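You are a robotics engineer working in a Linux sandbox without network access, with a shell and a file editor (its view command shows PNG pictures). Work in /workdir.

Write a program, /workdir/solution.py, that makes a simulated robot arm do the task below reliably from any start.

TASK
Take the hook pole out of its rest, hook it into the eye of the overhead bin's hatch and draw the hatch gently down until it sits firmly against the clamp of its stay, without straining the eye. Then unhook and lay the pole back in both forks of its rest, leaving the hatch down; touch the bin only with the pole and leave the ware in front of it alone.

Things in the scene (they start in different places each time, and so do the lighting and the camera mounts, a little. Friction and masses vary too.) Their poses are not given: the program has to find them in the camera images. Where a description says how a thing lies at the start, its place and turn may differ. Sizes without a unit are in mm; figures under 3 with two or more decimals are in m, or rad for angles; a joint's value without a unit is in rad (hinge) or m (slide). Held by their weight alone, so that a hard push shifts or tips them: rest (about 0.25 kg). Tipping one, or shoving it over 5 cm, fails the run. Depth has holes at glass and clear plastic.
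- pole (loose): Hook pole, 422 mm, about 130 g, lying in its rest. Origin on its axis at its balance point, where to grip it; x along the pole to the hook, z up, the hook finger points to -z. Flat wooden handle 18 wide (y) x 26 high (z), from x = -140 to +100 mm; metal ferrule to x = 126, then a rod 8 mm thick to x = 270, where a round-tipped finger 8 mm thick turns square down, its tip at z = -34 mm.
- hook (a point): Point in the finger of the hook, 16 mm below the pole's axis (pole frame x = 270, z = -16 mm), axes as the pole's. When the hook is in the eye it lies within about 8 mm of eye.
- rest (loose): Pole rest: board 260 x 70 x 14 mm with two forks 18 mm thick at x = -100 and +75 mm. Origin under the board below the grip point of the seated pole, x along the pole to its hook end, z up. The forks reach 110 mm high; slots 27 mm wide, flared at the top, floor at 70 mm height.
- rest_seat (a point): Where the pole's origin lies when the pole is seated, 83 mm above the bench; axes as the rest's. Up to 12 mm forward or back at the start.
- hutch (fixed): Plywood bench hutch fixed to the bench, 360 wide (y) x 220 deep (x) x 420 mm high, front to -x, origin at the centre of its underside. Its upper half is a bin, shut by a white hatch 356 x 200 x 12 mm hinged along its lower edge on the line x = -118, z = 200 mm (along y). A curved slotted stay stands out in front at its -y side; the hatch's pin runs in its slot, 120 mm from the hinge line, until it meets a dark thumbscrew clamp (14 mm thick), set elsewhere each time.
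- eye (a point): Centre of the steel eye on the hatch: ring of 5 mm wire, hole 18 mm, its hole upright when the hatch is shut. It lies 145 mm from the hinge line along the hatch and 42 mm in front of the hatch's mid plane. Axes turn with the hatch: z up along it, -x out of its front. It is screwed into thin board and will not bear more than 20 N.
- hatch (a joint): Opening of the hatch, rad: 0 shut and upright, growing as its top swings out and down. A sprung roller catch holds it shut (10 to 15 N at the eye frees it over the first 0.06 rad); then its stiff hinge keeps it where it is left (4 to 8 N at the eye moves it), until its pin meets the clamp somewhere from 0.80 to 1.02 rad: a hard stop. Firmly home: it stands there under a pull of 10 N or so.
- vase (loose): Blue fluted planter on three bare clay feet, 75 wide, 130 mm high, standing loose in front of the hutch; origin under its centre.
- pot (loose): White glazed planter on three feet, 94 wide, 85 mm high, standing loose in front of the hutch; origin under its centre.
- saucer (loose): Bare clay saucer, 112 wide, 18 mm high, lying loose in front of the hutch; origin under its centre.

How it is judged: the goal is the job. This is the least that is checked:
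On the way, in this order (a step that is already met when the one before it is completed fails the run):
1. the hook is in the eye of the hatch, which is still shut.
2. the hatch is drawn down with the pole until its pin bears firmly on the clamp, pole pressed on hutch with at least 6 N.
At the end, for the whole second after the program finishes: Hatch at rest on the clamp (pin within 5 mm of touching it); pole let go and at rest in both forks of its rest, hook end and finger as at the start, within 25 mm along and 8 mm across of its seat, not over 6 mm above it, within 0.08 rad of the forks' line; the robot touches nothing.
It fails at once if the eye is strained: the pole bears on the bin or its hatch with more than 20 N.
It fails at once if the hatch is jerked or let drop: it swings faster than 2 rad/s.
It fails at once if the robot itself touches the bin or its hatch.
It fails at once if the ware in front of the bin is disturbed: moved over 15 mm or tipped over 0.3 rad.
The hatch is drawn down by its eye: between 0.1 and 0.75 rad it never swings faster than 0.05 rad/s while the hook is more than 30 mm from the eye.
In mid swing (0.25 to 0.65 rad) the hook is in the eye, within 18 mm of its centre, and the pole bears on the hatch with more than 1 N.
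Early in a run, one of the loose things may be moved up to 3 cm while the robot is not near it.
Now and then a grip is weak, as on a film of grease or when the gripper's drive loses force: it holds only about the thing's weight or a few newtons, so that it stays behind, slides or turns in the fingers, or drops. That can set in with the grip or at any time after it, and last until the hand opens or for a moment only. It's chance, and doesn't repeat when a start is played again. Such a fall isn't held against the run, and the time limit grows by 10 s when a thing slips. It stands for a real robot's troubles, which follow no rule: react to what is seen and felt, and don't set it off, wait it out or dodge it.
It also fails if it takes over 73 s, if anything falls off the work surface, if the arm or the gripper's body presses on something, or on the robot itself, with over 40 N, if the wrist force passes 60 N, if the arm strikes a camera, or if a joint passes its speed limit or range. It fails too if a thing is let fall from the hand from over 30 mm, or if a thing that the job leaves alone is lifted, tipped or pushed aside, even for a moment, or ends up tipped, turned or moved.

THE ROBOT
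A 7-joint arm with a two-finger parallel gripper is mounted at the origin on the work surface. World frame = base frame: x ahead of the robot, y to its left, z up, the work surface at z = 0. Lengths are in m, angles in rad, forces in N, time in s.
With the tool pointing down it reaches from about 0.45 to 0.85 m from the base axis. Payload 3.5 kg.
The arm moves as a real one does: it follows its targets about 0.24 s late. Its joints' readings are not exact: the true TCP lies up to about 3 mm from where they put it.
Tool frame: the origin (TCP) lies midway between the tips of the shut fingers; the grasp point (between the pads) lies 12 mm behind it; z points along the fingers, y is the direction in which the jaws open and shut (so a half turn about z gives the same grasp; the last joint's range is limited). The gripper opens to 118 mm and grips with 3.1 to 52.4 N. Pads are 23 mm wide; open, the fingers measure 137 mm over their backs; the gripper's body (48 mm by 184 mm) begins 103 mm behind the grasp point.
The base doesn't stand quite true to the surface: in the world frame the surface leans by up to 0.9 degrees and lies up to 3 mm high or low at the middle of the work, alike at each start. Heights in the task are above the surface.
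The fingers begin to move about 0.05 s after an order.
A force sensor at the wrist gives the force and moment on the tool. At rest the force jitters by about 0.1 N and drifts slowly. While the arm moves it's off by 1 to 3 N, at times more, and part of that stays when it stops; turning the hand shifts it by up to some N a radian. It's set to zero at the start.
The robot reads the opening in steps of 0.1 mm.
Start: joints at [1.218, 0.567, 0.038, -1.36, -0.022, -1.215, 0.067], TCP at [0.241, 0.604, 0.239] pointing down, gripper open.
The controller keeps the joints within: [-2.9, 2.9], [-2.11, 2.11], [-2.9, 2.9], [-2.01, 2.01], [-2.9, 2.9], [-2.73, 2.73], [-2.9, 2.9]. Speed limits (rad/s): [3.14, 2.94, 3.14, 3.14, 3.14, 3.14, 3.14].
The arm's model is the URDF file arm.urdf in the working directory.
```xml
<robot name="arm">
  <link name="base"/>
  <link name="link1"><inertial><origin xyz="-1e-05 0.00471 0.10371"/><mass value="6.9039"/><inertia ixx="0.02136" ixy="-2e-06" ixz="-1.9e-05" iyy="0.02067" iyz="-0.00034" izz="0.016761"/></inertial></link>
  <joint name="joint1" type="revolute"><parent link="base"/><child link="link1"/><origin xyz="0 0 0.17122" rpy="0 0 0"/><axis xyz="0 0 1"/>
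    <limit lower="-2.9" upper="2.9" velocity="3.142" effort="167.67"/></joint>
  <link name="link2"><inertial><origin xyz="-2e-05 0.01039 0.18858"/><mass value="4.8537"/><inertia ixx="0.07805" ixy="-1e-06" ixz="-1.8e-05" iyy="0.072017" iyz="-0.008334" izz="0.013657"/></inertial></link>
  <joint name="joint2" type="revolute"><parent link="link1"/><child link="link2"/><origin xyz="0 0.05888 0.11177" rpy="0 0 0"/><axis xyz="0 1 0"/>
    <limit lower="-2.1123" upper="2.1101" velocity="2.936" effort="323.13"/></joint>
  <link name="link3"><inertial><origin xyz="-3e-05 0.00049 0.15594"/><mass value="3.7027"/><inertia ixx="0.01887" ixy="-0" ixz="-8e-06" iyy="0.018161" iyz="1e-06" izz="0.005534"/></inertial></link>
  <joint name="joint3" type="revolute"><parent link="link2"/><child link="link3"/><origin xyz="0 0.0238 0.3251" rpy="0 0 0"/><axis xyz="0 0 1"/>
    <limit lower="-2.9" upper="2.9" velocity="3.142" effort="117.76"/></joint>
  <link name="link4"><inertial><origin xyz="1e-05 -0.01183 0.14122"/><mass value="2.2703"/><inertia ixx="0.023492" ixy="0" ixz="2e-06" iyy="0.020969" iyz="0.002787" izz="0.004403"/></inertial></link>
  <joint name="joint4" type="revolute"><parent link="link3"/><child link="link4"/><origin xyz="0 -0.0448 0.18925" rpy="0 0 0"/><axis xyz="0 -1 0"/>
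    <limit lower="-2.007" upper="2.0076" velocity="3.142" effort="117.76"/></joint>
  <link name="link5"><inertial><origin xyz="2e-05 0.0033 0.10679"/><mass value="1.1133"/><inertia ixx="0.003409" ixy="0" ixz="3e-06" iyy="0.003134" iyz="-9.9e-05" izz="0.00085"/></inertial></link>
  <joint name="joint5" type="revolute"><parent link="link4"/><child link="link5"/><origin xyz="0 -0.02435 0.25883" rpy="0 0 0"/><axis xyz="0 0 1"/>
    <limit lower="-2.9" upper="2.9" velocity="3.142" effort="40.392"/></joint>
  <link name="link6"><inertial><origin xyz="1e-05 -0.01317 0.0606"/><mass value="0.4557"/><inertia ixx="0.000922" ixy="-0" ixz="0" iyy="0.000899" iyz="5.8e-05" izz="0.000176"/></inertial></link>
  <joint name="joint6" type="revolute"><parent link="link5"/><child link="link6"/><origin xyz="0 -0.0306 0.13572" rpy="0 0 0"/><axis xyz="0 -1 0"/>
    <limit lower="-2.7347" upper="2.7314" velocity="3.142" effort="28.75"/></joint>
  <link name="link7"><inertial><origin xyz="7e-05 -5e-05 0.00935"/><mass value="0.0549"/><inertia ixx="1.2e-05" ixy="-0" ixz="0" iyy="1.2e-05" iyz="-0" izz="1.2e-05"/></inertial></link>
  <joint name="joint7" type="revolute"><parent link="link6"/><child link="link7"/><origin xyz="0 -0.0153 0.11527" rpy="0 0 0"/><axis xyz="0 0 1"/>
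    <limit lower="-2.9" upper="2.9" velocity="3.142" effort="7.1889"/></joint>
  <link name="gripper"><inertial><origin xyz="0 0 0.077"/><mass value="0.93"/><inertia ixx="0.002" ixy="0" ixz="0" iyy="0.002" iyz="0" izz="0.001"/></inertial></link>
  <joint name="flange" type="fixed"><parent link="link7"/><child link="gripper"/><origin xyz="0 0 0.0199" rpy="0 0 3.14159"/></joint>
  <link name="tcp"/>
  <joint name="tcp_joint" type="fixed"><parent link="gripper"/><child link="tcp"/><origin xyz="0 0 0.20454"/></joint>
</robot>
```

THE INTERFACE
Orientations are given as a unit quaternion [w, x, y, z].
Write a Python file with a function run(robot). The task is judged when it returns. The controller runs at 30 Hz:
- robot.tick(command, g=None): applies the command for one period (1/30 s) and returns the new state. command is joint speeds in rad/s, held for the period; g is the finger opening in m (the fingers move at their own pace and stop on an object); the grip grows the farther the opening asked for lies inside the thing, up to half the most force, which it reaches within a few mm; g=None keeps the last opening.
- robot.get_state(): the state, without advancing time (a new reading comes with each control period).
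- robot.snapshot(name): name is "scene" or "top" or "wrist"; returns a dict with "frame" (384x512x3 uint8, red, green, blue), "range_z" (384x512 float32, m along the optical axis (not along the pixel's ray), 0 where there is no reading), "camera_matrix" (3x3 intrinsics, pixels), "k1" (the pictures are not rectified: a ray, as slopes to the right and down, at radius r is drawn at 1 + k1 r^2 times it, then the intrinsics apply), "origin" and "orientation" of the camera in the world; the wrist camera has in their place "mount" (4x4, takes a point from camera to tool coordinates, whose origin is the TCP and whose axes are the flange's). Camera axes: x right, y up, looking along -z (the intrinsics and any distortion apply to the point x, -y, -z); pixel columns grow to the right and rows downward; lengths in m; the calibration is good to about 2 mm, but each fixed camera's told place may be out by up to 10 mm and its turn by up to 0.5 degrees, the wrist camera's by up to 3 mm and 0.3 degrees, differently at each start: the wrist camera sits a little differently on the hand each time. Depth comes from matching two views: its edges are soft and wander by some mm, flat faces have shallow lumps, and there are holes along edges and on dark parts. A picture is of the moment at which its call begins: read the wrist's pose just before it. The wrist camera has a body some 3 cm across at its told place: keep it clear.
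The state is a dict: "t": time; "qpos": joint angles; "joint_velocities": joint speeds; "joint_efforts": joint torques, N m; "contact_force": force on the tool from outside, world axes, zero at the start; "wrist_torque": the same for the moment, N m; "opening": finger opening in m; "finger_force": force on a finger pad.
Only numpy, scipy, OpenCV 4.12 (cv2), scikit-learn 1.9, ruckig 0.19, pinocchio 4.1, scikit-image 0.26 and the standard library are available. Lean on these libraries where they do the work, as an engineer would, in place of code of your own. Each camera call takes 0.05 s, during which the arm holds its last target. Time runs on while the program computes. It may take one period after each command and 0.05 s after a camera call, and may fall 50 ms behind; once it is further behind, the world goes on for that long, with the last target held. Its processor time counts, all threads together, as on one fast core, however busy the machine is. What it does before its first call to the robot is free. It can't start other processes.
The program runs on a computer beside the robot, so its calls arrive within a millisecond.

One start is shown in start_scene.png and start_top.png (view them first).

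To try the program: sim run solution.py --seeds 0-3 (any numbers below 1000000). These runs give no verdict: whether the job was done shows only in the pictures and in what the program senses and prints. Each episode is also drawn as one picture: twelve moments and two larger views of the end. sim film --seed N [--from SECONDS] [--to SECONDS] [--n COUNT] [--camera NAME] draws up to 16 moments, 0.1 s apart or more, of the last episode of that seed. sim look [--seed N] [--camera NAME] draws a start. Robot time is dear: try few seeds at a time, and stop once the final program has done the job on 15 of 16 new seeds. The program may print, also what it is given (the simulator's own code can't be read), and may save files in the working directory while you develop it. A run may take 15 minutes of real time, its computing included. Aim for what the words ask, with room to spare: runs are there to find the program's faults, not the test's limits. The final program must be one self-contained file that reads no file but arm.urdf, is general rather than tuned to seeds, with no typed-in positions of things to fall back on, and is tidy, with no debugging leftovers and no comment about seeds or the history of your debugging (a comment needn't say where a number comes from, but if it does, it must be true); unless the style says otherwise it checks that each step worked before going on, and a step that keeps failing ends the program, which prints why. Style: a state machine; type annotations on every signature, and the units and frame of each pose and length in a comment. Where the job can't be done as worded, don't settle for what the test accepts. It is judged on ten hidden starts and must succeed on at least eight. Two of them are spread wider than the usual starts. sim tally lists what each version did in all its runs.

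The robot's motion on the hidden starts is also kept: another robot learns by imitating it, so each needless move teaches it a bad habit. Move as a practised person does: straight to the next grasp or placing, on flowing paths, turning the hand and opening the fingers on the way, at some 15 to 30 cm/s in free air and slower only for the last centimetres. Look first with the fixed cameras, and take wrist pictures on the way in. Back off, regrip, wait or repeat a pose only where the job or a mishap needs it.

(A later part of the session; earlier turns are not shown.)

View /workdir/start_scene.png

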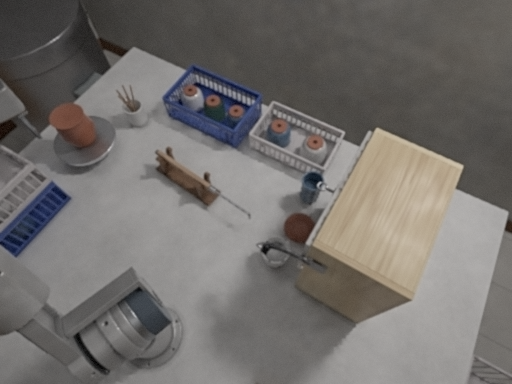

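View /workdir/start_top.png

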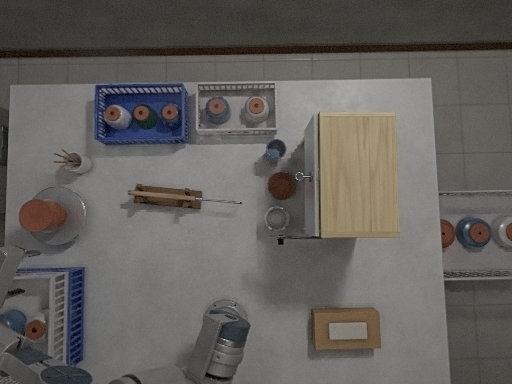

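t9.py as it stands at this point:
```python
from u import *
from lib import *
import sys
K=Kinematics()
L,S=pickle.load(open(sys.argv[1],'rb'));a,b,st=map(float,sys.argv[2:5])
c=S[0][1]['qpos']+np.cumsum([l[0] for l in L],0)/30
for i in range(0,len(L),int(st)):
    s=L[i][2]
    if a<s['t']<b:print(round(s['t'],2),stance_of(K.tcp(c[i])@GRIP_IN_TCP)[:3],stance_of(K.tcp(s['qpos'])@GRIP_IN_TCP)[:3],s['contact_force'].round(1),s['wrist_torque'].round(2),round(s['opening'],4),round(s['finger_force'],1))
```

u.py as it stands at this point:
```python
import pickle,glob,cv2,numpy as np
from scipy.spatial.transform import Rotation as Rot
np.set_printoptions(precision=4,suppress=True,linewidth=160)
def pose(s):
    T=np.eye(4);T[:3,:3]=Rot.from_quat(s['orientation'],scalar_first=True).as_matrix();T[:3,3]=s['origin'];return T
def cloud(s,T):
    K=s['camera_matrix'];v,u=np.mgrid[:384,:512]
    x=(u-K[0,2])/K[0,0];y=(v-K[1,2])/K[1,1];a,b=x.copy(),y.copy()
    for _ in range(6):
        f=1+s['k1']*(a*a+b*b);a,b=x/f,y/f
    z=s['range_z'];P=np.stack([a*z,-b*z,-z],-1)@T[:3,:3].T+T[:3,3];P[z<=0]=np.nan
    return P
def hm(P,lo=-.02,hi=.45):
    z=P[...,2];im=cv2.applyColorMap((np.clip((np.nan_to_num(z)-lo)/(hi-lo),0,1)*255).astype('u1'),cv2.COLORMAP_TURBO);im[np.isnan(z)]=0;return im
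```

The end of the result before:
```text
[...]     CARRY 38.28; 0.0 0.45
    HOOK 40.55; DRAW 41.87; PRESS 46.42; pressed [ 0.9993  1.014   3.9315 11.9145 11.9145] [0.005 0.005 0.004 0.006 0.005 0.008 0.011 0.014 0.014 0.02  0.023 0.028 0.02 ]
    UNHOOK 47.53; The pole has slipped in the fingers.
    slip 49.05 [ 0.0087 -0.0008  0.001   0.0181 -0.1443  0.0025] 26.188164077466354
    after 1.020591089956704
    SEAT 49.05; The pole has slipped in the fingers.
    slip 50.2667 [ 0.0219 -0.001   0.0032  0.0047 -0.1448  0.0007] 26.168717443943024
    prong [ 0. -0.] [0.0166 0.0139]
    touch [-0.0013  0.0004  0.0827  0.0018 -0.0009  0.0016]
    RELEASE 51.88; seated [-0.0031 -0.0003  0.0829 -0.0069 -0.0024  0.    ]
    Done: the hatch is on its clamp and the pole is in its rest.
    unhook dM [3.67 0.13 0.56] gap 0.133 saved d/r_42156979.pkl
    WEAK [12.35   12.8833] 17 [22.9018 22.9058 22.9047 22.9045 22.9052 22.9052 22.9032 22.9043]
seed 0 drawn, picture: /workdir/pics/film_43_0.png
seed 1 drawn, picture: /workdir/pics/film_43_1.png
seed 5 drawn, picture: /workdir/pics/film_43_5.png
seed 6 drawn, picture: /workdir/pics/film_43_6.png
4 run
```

```bash
cd /workdir; mv d/r_4[12]* dd/; python3 t9.py dd/r_42156979.pkl 46.4 49.8 2;  python3 - <<'E'
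from u import *
for f in sorted(glob.glob('dd/r_4[12]*')):
    L,S=pickle.load(open(f,'rb'));F=np.array([np.linalg.norm(l[2]['contact_force']) for l in L]);t=np.array([l[2]['t'] for l in L])
    from scipy.signal import find_peaks
    i=find_peaks(F,height=17,distance=20)[0];print(f,t[i].round(1),F[i].round(0))
E
sim film --seed 6 --from 47.4 --to 49.6 --n 12 --camera wrist
```

```text
46.42 [0.4989 0.0658 0.1315] [0.4993 0.0661 0.137 ] [-0.1 -4.5 -0.3] [0.59 0.02 0.03] 0.0179 26.2
46.48 [0.4989 0.0658 0.1311] [0.4992 0.0661 0.135 ] [ 0.  -4.5  0.5] [0.58 0.04 0.02] 0.0179 26.2
46.55 [0.4989 0.0658 0.1306] [0.4992 0.0662 0.1337] [ 0.  -4.2  0. ] [0.6  0.03 0.02] 0.0179 26.2
46.62 [0.4989 0.0658 0.1302] [0.4993 0.0662 0.1328] [-0.2 -4.2  0.1] [0.6  0.02 0.03] 0.0179 26.2
46.68 [0.4989 0.0658 0.1297] [0.4993 0.0661 0.1322] [-0.1 -5.1  0.6] [0.43 0.03 0.07] 0.0179 26.2
46.75 [0.4989 0.0658 0.1292] [0.4992 0.066  0.1317] [-0.4 -5.9  0.8] [0.28 0.03 0.12] 0.0179 26.2
46.82 [0.4989 0.0658 0.1288] [0.4992 0.0658 0.1313] [ 0.2 -6.7  1.5] [0.12 0.02 0.17] 0.0179 26.2
46.88 [0.4989 0.0658 0.1283] [0.4991 0.0657 0.1309] [ 0.1 -7.   1.3] [-0.    0.03  0.2 ] 0.0179 26.2
46.95 [0.4989 0.0658 0.1279] [0.4991 0.0656 0.1305] [ 0.4 -7.7  2. ] [-0.15  0.02  0.25] 0.0179 26.2
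47.02 [0.4989 0.0658 0.1274] [0.4991 0.0654 0.1302] [ 0.6 -8.1  2.2] [-0.28  0.02  0.29] 0.0179 26.2
47.08 [0.499  0.0658 0.127 ] [0.499  0.0653 0.1298] [ 0.4 -8.8  2.5] [-0.41  0.02  0.31] 0.0179 26.2
47.2 [0.499  0.0658 0.1267] [0.499  0.0651 0.1292] [ 0.6 -9.7  3.1] [-0.63  0.01  0.4 ] 0.0179 26.2
47.27 [0.499  0.0658 0.1265] [0.4989 0.065  0.1289] [  1. -10.   3.] [-0.73  0.02  0.42] 0.0179 26.2
47.33 [0.4991 0.0658 0.1263] [0.4989 0.065  0.1287] [  0.9 -10.3   3.5] [-0.83  0.02  0.44] 0.0179 26.2
47.4 [0.4991 0.0658 0.1262] [0.4989 0.0649 0.1285] [  0.8 -10.6   4. ] [-0.92  0.01  0.45] 0.0179 26.2
47.47 [0.4992 0.0658 0.1262] [0.4989 0.0649 0.1284] [  1.  -11.1   4. ] [-0.99  0.02  0.45] 0.0179 26.2
47.53 [0.4992 0.0658 0.1262] [0.4989 0.0648 0.1282] [  0.9 -11.1   4.1] [-1.06  0.02  0.45] 0.0179 26.2
47.65 [0.4992 0.0657 0.1265] [0.4989 0.0648 0.1281] [  0.9 -12.    4.6] [-1.17  0.01  0.44] 0.0179 26.2
47.72 [0.4992 0.0649 0.1281] [0.4989 0.0648 0.1281] [  1.3 -12.1   4.8] [-1.17  0.01  0.45] 0.0179 26.2
47.78 [0.4993 0.0637 0.1304] [0.4989 0.0648 0.1281] [  1.3 -12.1   4.4] [-1.17  0.01  0.45] 0.0179 26.2
47.85 [0.4993 0.063  0.1319] [0.4989 0.0648 0.1281] [  0.9 -12.1   4.6] [-1.17  0.02  0.45] 0.0179 26.2
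47.92 [0.4993 0.0631 0.1325] [0.4989 0.0648 0.1281] [  1.1 -12.1   4.8] [-1.18  0.03  0.46] 0.0179 26.2
47.98 [0.4993 0.0639 0.1341] [0.499  0.0649 0.1284] [  1.3 -12.    4.5] [-1.13  0.02  0.4 ] 0.0179 26.2
48.05 [0.4993 0.0655 0.1374] [0.4991 0.0652 0.1291] [  0.7 -12.2   4.3] [-1.04  0.    0.24] 0.0179 26.2
48.12 [0.4993 0.0677 0.1419] [0.4993 0.0656 0.1299] [ -0.  -12.2   4. ] [-0.94  0.01  0.09] 0.0179 26.2
48.18 [0.4993 0.07   0.1467] [0.4996 0.066  0.131 ] [ -0.3 -12.6   4. ] [-0.82 -0.   -0.14] 0.0179 26.2
48.25 [0.4993 0.0723 0.1515] [0.4995 0.0666 0.1327] [-0.9 -8.1  1.1] [ 0.36  0.01 -0.13] 0.0179 26.2
48.32 [0.4994 0.0746 0.1561] [0.4992 0.0678 0.1355] [-0.5 -7.8  0.2] [0.38 0.03 0.03] 0.0179 26.2
48.38 [0.4994 0.0764 0.1598] [0.4988 0.0697 0.1394] [ -0.1 -10.5   1.6] [0.06 0.02 0.12] 0.0179 26.2
48.45 [0.4994 0.0774 0.1619] [0.4982 0.0715 0.1436] [  0.3 -13.5   2.3] [-0.37  0.01  0.27] 0.0179 26.2
48.52 [0.4994 0.0782 0.163 ] [0.4979 0.0731 0.1476] [  0.4 -15.4   3.4] [-0.64 -0.    0.31] 0.0179 26.2
48.58 [0.4994 0.0798 0.1646] [0.4978 0.0744 0.151 ] [  0.9 -17.5   3.2] [-0.9   0.    0.35] 0.0179 26.2
48.65 [0.4994 0.0831 0.1678] [0.4976 0.0754 0.1536] [  0.9 -19.2   3.7] [-1.15 -0.03  0.43] 0.0179 26.2
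48.72 [0.4994 0.0883 0.1729] [0.4975 0.0763 0.1561] [  0.7 -22.    3.9] [-1.44 -0.02  0.44] 0.0179 26.2
48.78 [0.4994 0.0955 0.1799] [0.4976 0.0776 0.1595] [  0.8 -24.4   3.8] [-1.72 -0.02  0.41] 0.0179 26.2
48.85 [0.4994 0.1039 0.1882] [0.4981 0.0796 0.1646] [  0.6 -29.9   4.4] [-2.38 -0.05  0.37] 0.0179 26.2
48.92 [0.4994 0.113  0.1971] [0.4977 0.0822 0.1711] [  1.7 -39.7   6.1] [-3.59 -0.07  0.58] 0.0179 26.2
48.98 [0.4994 0.122  0.2058] [0.4974 0.0861 0.1787] [  2.  -46.2   7. ] [-4.4  -0.11  0.73] 0.018 26.2
49.05 [0.4994 0.1327 0.2162] [0.4975 0.0915 0.1869] [  2.3 -48.9   5.9] [-4.69 -0.13  0.92] 0.018 26.2
49.17 [0.4994 0.1404 0.2232] [0.4986 0.1036 0.2022] [  2.8 -51.5   4.1] [-4.78 -0.19  1.08] 0.018 26.2
49.23 [0.4995 0.1452 0.2253] [0.5011 0.1172 0.2058] [ 1.7 -1.1 -0.3] [ 0.94 -0.07  0.25] 0.0179 26.2
49.3 [0.4996 0.1504 0.2245] [0.5027 0.131  0.2095] [ 0.3  0.6 -0.5] [0.95 0.01 0.07] 0.0179 26.2
49.37 [0.4999 0.1568 0.2215] [0.5016 0.1385 0.215 ] [-0.1 -0.2 -0.1] [ 0.82  0.05 -0.02] 0.0179 26.2
49.43 [0.5003 0.1653 0.2169] [0.501  0.144  0.2188] [-0.3 -0.6 -0.3] [0.76 0.04 0.  ] 0.0179 26.2
49.5 [0.5008 0.1762 0.2111] [0.5008 0.1497 0.22  ] [-0.3 -0.7  0.6] [0.75 0.03 0.01] 0.0179 26.2
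49.57 [0.5013 0.1894 0.204 ] [0.5009 0.1567 0.2192] [-0.2 -2.1 -0.5] [0.79 0.04 0.01] 0.0179 26.2
49.63 [0.502  0.2045 0.1958] [0.5012 0.1654 0.2174] [-0.4 -1.  -0.4] [0.73 0.05 0.01] 0.0179 26.2
49.7 [0.5027 0.2207 0.1871] [0.5018 0.1758 0.2131] [-1.1 -1.4 -0.3] [0.74 0.04 0.01] 0.0179 26.2
49.77 [0.5034 0.2371 0.1782] [0.5023 0.1882 0.2064] [-1.4 -1.3 -0.2] [0.77 0.07 0.01] 0.0179 26.2
dd/r_41751632.pkl [] []
dd/r_42088218.pkl [21.6 26.3 30.9 35.5 39.9] [27. 27. 27. 27. 27.]
dd/r_42156979.pkl [49.2] [52.]
dd/r_42397135.pkl [40.  62.2] [32. 58.]
picture: /workdir/pics/part_0_6.png
```

```bash
cd /workdir; cat > t14.py <<'E'
from u import *
from lib import *
from scipy.signal import lfilter
import sys
L,S=pickle.load(open(sys.argv[1],'rb'));a,b=map(float,sys.argv[2:4])
t=np.array([l[2]['t'] for l in L]);c=S[0][1]['qpos']+np.cumsum([l[0] for l in L],0)/30;q=np.array([l[2]['qpos'] for l in L]);ef=np.array([l[2]['joint_efforts'] for l in L])
tk=np.ravel(np.c_[t-1/30+1e-6,t]);tt=np.arange(0,t[-1],.002);R=[]
for j in range(7):
    ck=np.ravel(np.c_[np.r_[c[0,j],c[:-1,j]],c[:,j]]);u=np.interp(tt-.05,tk,ck)-c[0,j]
    for T in (.093,.093): k=np.exp(-.002/T);u=lfilter([1-k],[1,-k],u)
    R.append(np.interp(t,tt,u)+c[0,j])
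R=np.array(R).T;m=(t>a)&(t<b);i0=np.argmax(m)
im=np.full((7*200,1500,3),255,'u1')
for j in range(7):
    sc=90/max(np.abs(R[m,j]-q[m,j]).max(),1e-4)
    cv2.line(im,(0,j*200+100),(1500,j*200+100),(200,200,200))
    for y,col,s_ in ((R[:,j]-q[:,j],(0,0,255),sc),(np.gradient(R[:,j],t),(255,0,0),300),(np.gradient(q[:,j],t),(0,150,0),300)):
        cv2.polylines(im,[np.c_[(t[m]-a)/(b-a)*1500,j*200+100-np.clip(y[m]*s_,-99,99)].astype('i4')],False,col)
    cv2.putText(im,f'j{j+1} red full={90/sc*1e3:.1f} mrad',(0,j*200+15),0,.5,(0,0,0))
cv2.imwrite('m.png',im)
K=Kinematics()
print(np.c_[t,1e3*(R-q),1e3*np.array([K.tcp(x)[:3,3]-K.tcp(y)[:3,3] for x,y in zip(R,q)])][m][::4].round(1))
E
python3 t14.py d/r_35669085.pkl 12 18
```

View /workdir/m.png

```text
[[12.  -0.5 -0.4 -0.1 -0.6  0.5 -0.6 -0.9 -0.5 -0.4  0.2]
 [12.2 -0.5 -1.4 -0.3  0.3  0.3 -0.9 -0.6 -0.  -0.2  0.7]
 [12.4 -0.4 -1.  -0.2  1.5  0.5 -0.9 -0.4  0.5  0.2  0.5]
 [12.5 -0.3 -0.6 -0.1  3.6  0.4 -1.  -0.6  1.5  1.   0.2]
 [12.7 -0.1 -1.7 -0.2  2.6 -0.4 -0.5 -0.9  1.4  0.8  0.6]
 [12.8  0.1 -0.5  0.1  1.1 -0.5 -0.1 -0.9  0.7  0.4  0.1]
 [12.9  0.1 -0.3  0.   0.3 -0.4 -0.1 -0.6  0.2  0.1  0.2]
 [13.1  0.   0.2  0.  -0.2  0.  -0.1 -0.2 -0.1 -0.1 -0. ]
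 [13.2  0.   0.9  0.1 -0.4  0.2 -0.  -0.2 -0.3 -0.2 -0.3]
 [13.3  0.   1.   0.1 -0.5  0.4 -0.1 -0.  -0.5 -0.2 -0.3]
 [13.5 -0.   0.9  0.1 -0.5  0.2 -0.  -0.  -0.4 -0.3 -0.2]
 [13.6 -0.1  0.7  0.  -0.6 -0.1 -0.1 -0.  -0.3 -0.3 -0.1]
 [13.8 -0.   0.8  0.1 -0.6  0.  -0.  -0.1 -0.4 -0.3 -0.2]
 [13.9 -0.   0.7  0.1 -0.5  0.1  0.  -0.1 -0.4 -0.2 -0.2]
 [14.   0.   0.7  0.1 -0.5  0.2  0.  -0.2 -0.4 -0.2 -0.2]
 [14.2  0.   0.6  0.1 -0.5  0.3  0.  -0.2 -0.4 -0.2 -0.2]
 [14.4  0.1  0.6  0.2 -0.4 -0.2  0.2  0.1 -0.2 -0.1 -0.2]
 [14.5  0.1  0.7  0.4 -0.2 -0.1  0.5  0.1 -0.1  0.1 -0.5]
 [14.6  0.2  0.7  0.7  0.   0.   0.8  0.3  0.   0.3 -0.7]
 [14.8  0.3  0.7  0.9  0.3  0.2  1.1  0.4  0.2  0.6 -0.9]
 [14.9  0.3  0.6  1.1  0.6  0.2  1.3  0.6  0.3  0.8 -1.1]
 [15.1  0.2  0.7  1.3  1.   0.3  1.4  0.6  0.4  0.9 -1.2]
 [15.3  0.1  0.7  1.3  1.2  0.3  1.3  0.5  0.5  0.9 -1.2]
 [15.4 -0.3  0.   1.   0.4 -0.4  1.6  0.5  0.5  0.4 -0.8]
 [15.5 -1.7 -1.9 -0.1 -2.6 -2.7  2.7  0.6  0.2 -1.2  0.3]
 [15.7 -2.8 -3.6 -1.  -5.2 -4.6  3.7  0.7 -0.1 -2.6  1.3]
 [15.8 -3.3 -4.4 -1.4 -6.3 -5.4  4.2  0.7 -0.2 -3.2  1.8]
 [15.9 -3.1 -5.8 -1.6 -6.3 -5.5  3.  -0.1 -0.2 -3.   2.6]
 [16.1 -0.9 -7.3 -2.  -4.2 -4.5 -3.6 -2.3 -0.4 -1.9  4.6]
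 [16.2  0.1 -6.8 -2.5 -0.8 -2.4 -8.3 -2.3 -0.2 -1.   5.4]
 [16.3 -0.5 -3.3 -2.9 -1.2  0.3 -3.9 -1.2 -0.8 -1.5  3.1]
 [16.5 -1.   0.4 -3.3 -1.5  0.3 -2.5 -0.1 -1.  -2.3  1.9]
 [16.6 -0.8  0.4 -3.2 -1.1  0.2 -1.7  0.4 -0.7 -2.   1.6]
 [16.7 -0.2 -0.3 -2.  -0.8 -0.5 -0.7  1.3 -0.2 -1.1  1.1]
 [16.9 -0.1  1.5  0.9 -1.1 -1.1  0.2  2.1 -0.3 -0.3 -0.6]
 [17.  -0.3  4.1  6.2 -1.5 -1.3  0.8  2.2 -0.6  1.4 -3.2]
 [17.2 -0.5  6.   6.1 -1.7 -1.   0.7  1.5 -0.8  1.2 -3.7]
 [17.3 -0.4  6.   5.2 -1.6 -0.9  0.9  0.7 -0.7  1.  -3.5]
 [17.4 -0.2  3.7  2.3 -1.7 -1.4  0.8  0.1 -0.5  0.  -1.9]
 [17.6 -0.1  6.3  1.1 -2.5 -1.9  1.4 -0.1 -0.6 -0.9 -2.5]
 [17.7 -0.1  5.1  0.8 -3.1 -2.5  1.5  2.5 -0.6 -1.2 -2.2]
 [17.8 -0.1  4.1  0.5 -3.7 -2.6  1.5  2.4 -0.7 -1.6 -1.9]
 [18.  -0.2  3.6  0.4 -3.9 -2.5  1.5  2.3 -0.7 -1.8 -1.8]]
```

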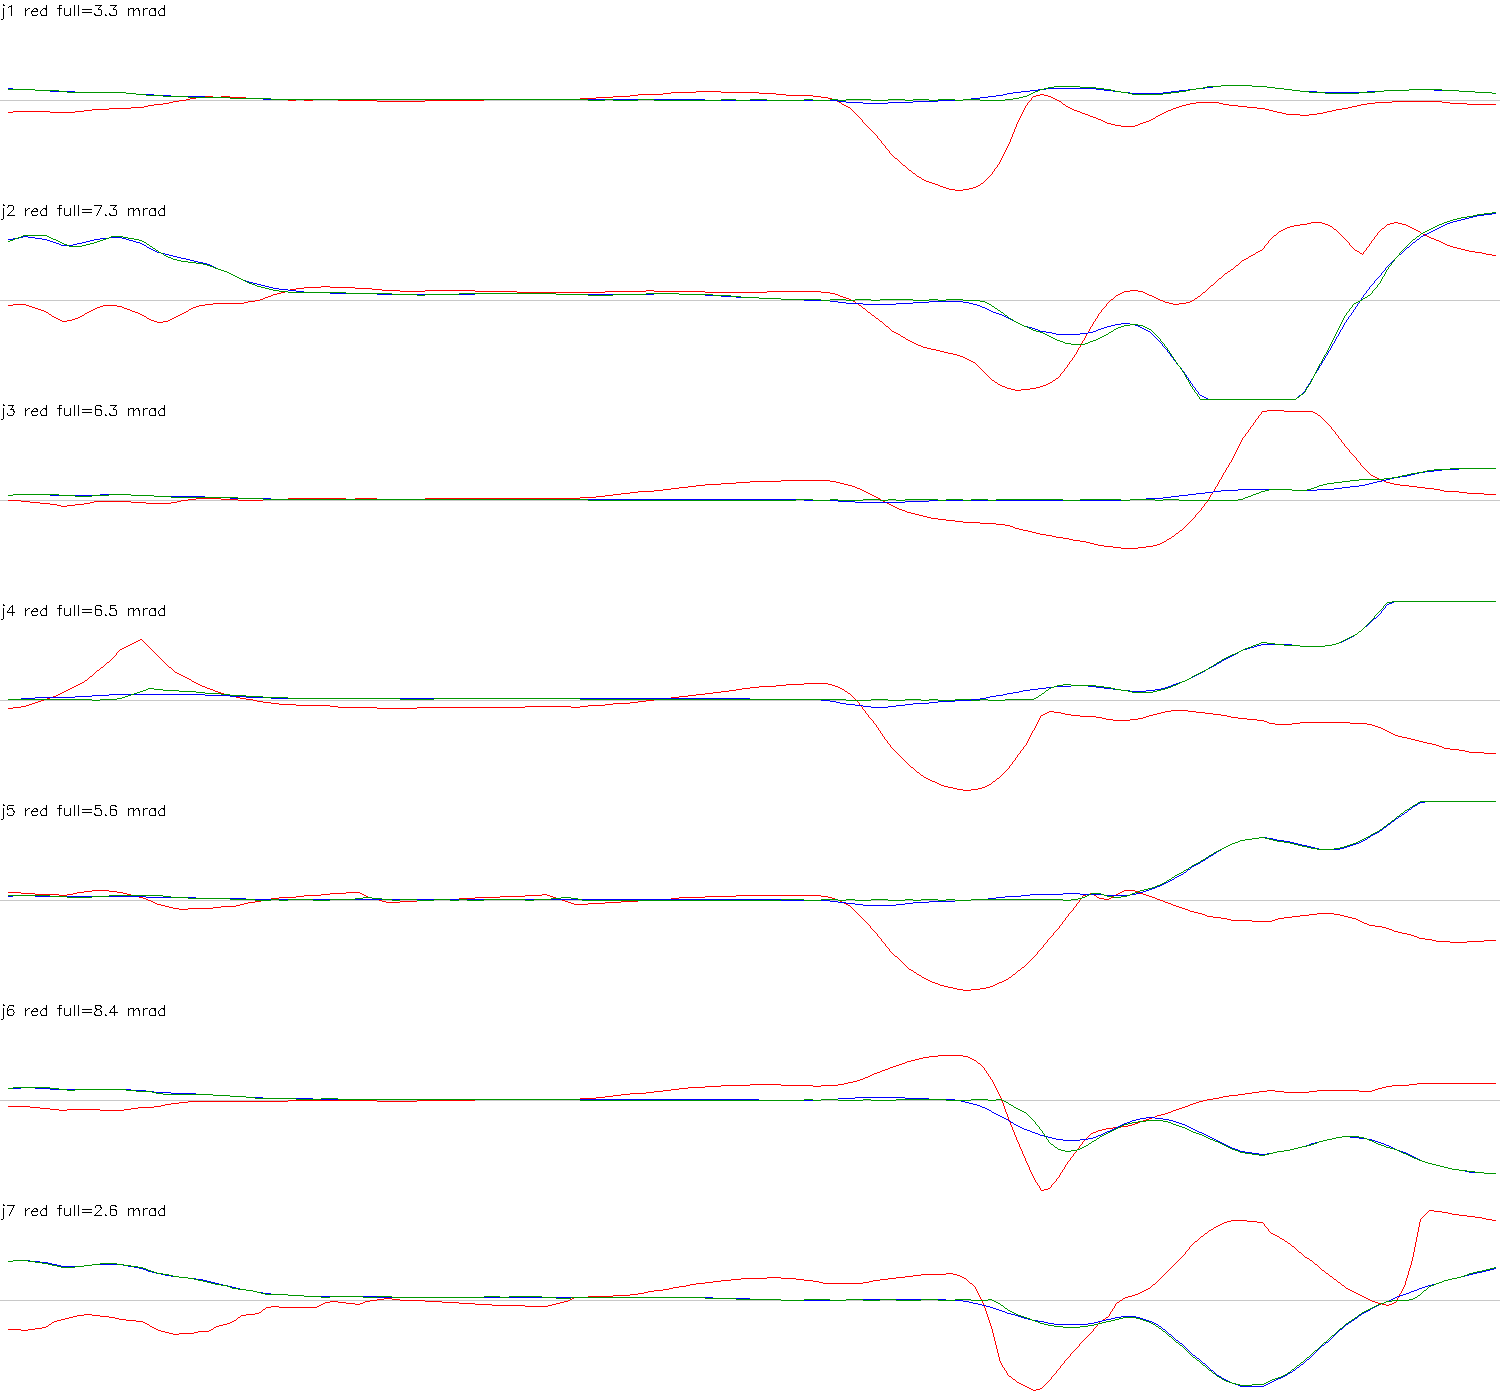

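```bash
cd /workdir; cat > t15.py <<'E'
from u import *
from scipy.signal import lfilter
from scipy import ndimage
E=[[] for _ in range(7)]
for f in sorted(glob.glob('d/r_3*')+glob.glob('dd/r_4*')):
    L,S=pickle.load(open(f,'rb'))
    t=np.array([l[2]['t'] for l in L]);c=S[0][1]['qpos']+np.cumsum([l[0] for l in L],0)/30;q=np.array([l[2]['qpos'] for l in L]);v=np.array([l[2]['joint_velocities'] for l in L]);ef=np.array([l[2]['joint_efforts'] for l in L])
    tk=np.ravel(np.c_[t-1/30+1e-6,t]);tt=np.arange(0,t[-1],.002)
    for j in range(7):
        ck=np.ravel(np.c_[np.r_[c[0,j],c[:-1,j]],c[:,j]]);u=np.interp(tt-.05,tk,ck)-c[0,j]
        for T in (.093,.093): k=np.exp(-.002/T);u=lfilter([1-k],[1,-k],u)
        e=np.interp(t,tt,u)+c[0,j]-q[:,j]
        lab,n=ndimage.label(abs(np.gradient(q[:,j],t))<.003)
        for s in ndimage.find_objects(lab):
            a,b=s[0].start,s[0].stop
            if a<8 or b>len(t)-6 or b-a<2:continue
            before=np.sign(q[a,j]-q[a-5,j]);after=np.sign(q[b+4,j]-q[b,j])
            if before!=after and abs(q[b+4,j]-q[b,j])>.003 and abs(q[a,j]-q[a-7,j])>.002:
                E[j].append((after*e[b]*1e3,after*np.trapezoid(e[a:b+1],t[a:b+1])*1e3,t[b]-t[a],after*(ef[b,j]-ef[a,j])))
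im=np.full((800,1600,3),255,'u1')
for j in range(7):
    A=np.array(E[j]);x0,y0=j%4*400+20,j//4*400+380
    cv2.rectangle(im,(x0,y0),(x0+360,y0-360),(0,0,0))
    for a in A:cv2.circle(im,(int(x0+a[1]*90),int(y0-a[0]*24)),2,(0,0,255),-1)
    print(j+1,len(A),np.median(A,0),np.linalg.lstsq(A[:,:2],np.ones(len(A)),rcond=None)[0])
cv2.imwrite('m.png',im)
E
python3 t15.py
```

View /workdir/m.png

```text
1 60 [ 3.3463  0.1815  0.2333 19.1006] [ 0.3757 -1.2773]
2 141 [ 4.0876  0.2841  0.2333 35.7168] [ 0.2443 -0.4199]
3 41 [ 4.8399  0.6448  0.45   15.1771] [ 0.2045 -0.1229]
4 150 [ 4.9413  0.2913  0.2    15.3012] [ 0.2165 -0.3033]
5 110 [4.121  0.288  0.25   4.2164] [ 0.2484 -0.4952]
6 170 [4.8966 0.266  0.2    3.4104] [ 0.2183 -0.3415]
7 108 [1.9832 0.0944 0.1666 0.7985] [ 0.5744 -1.4804]
```

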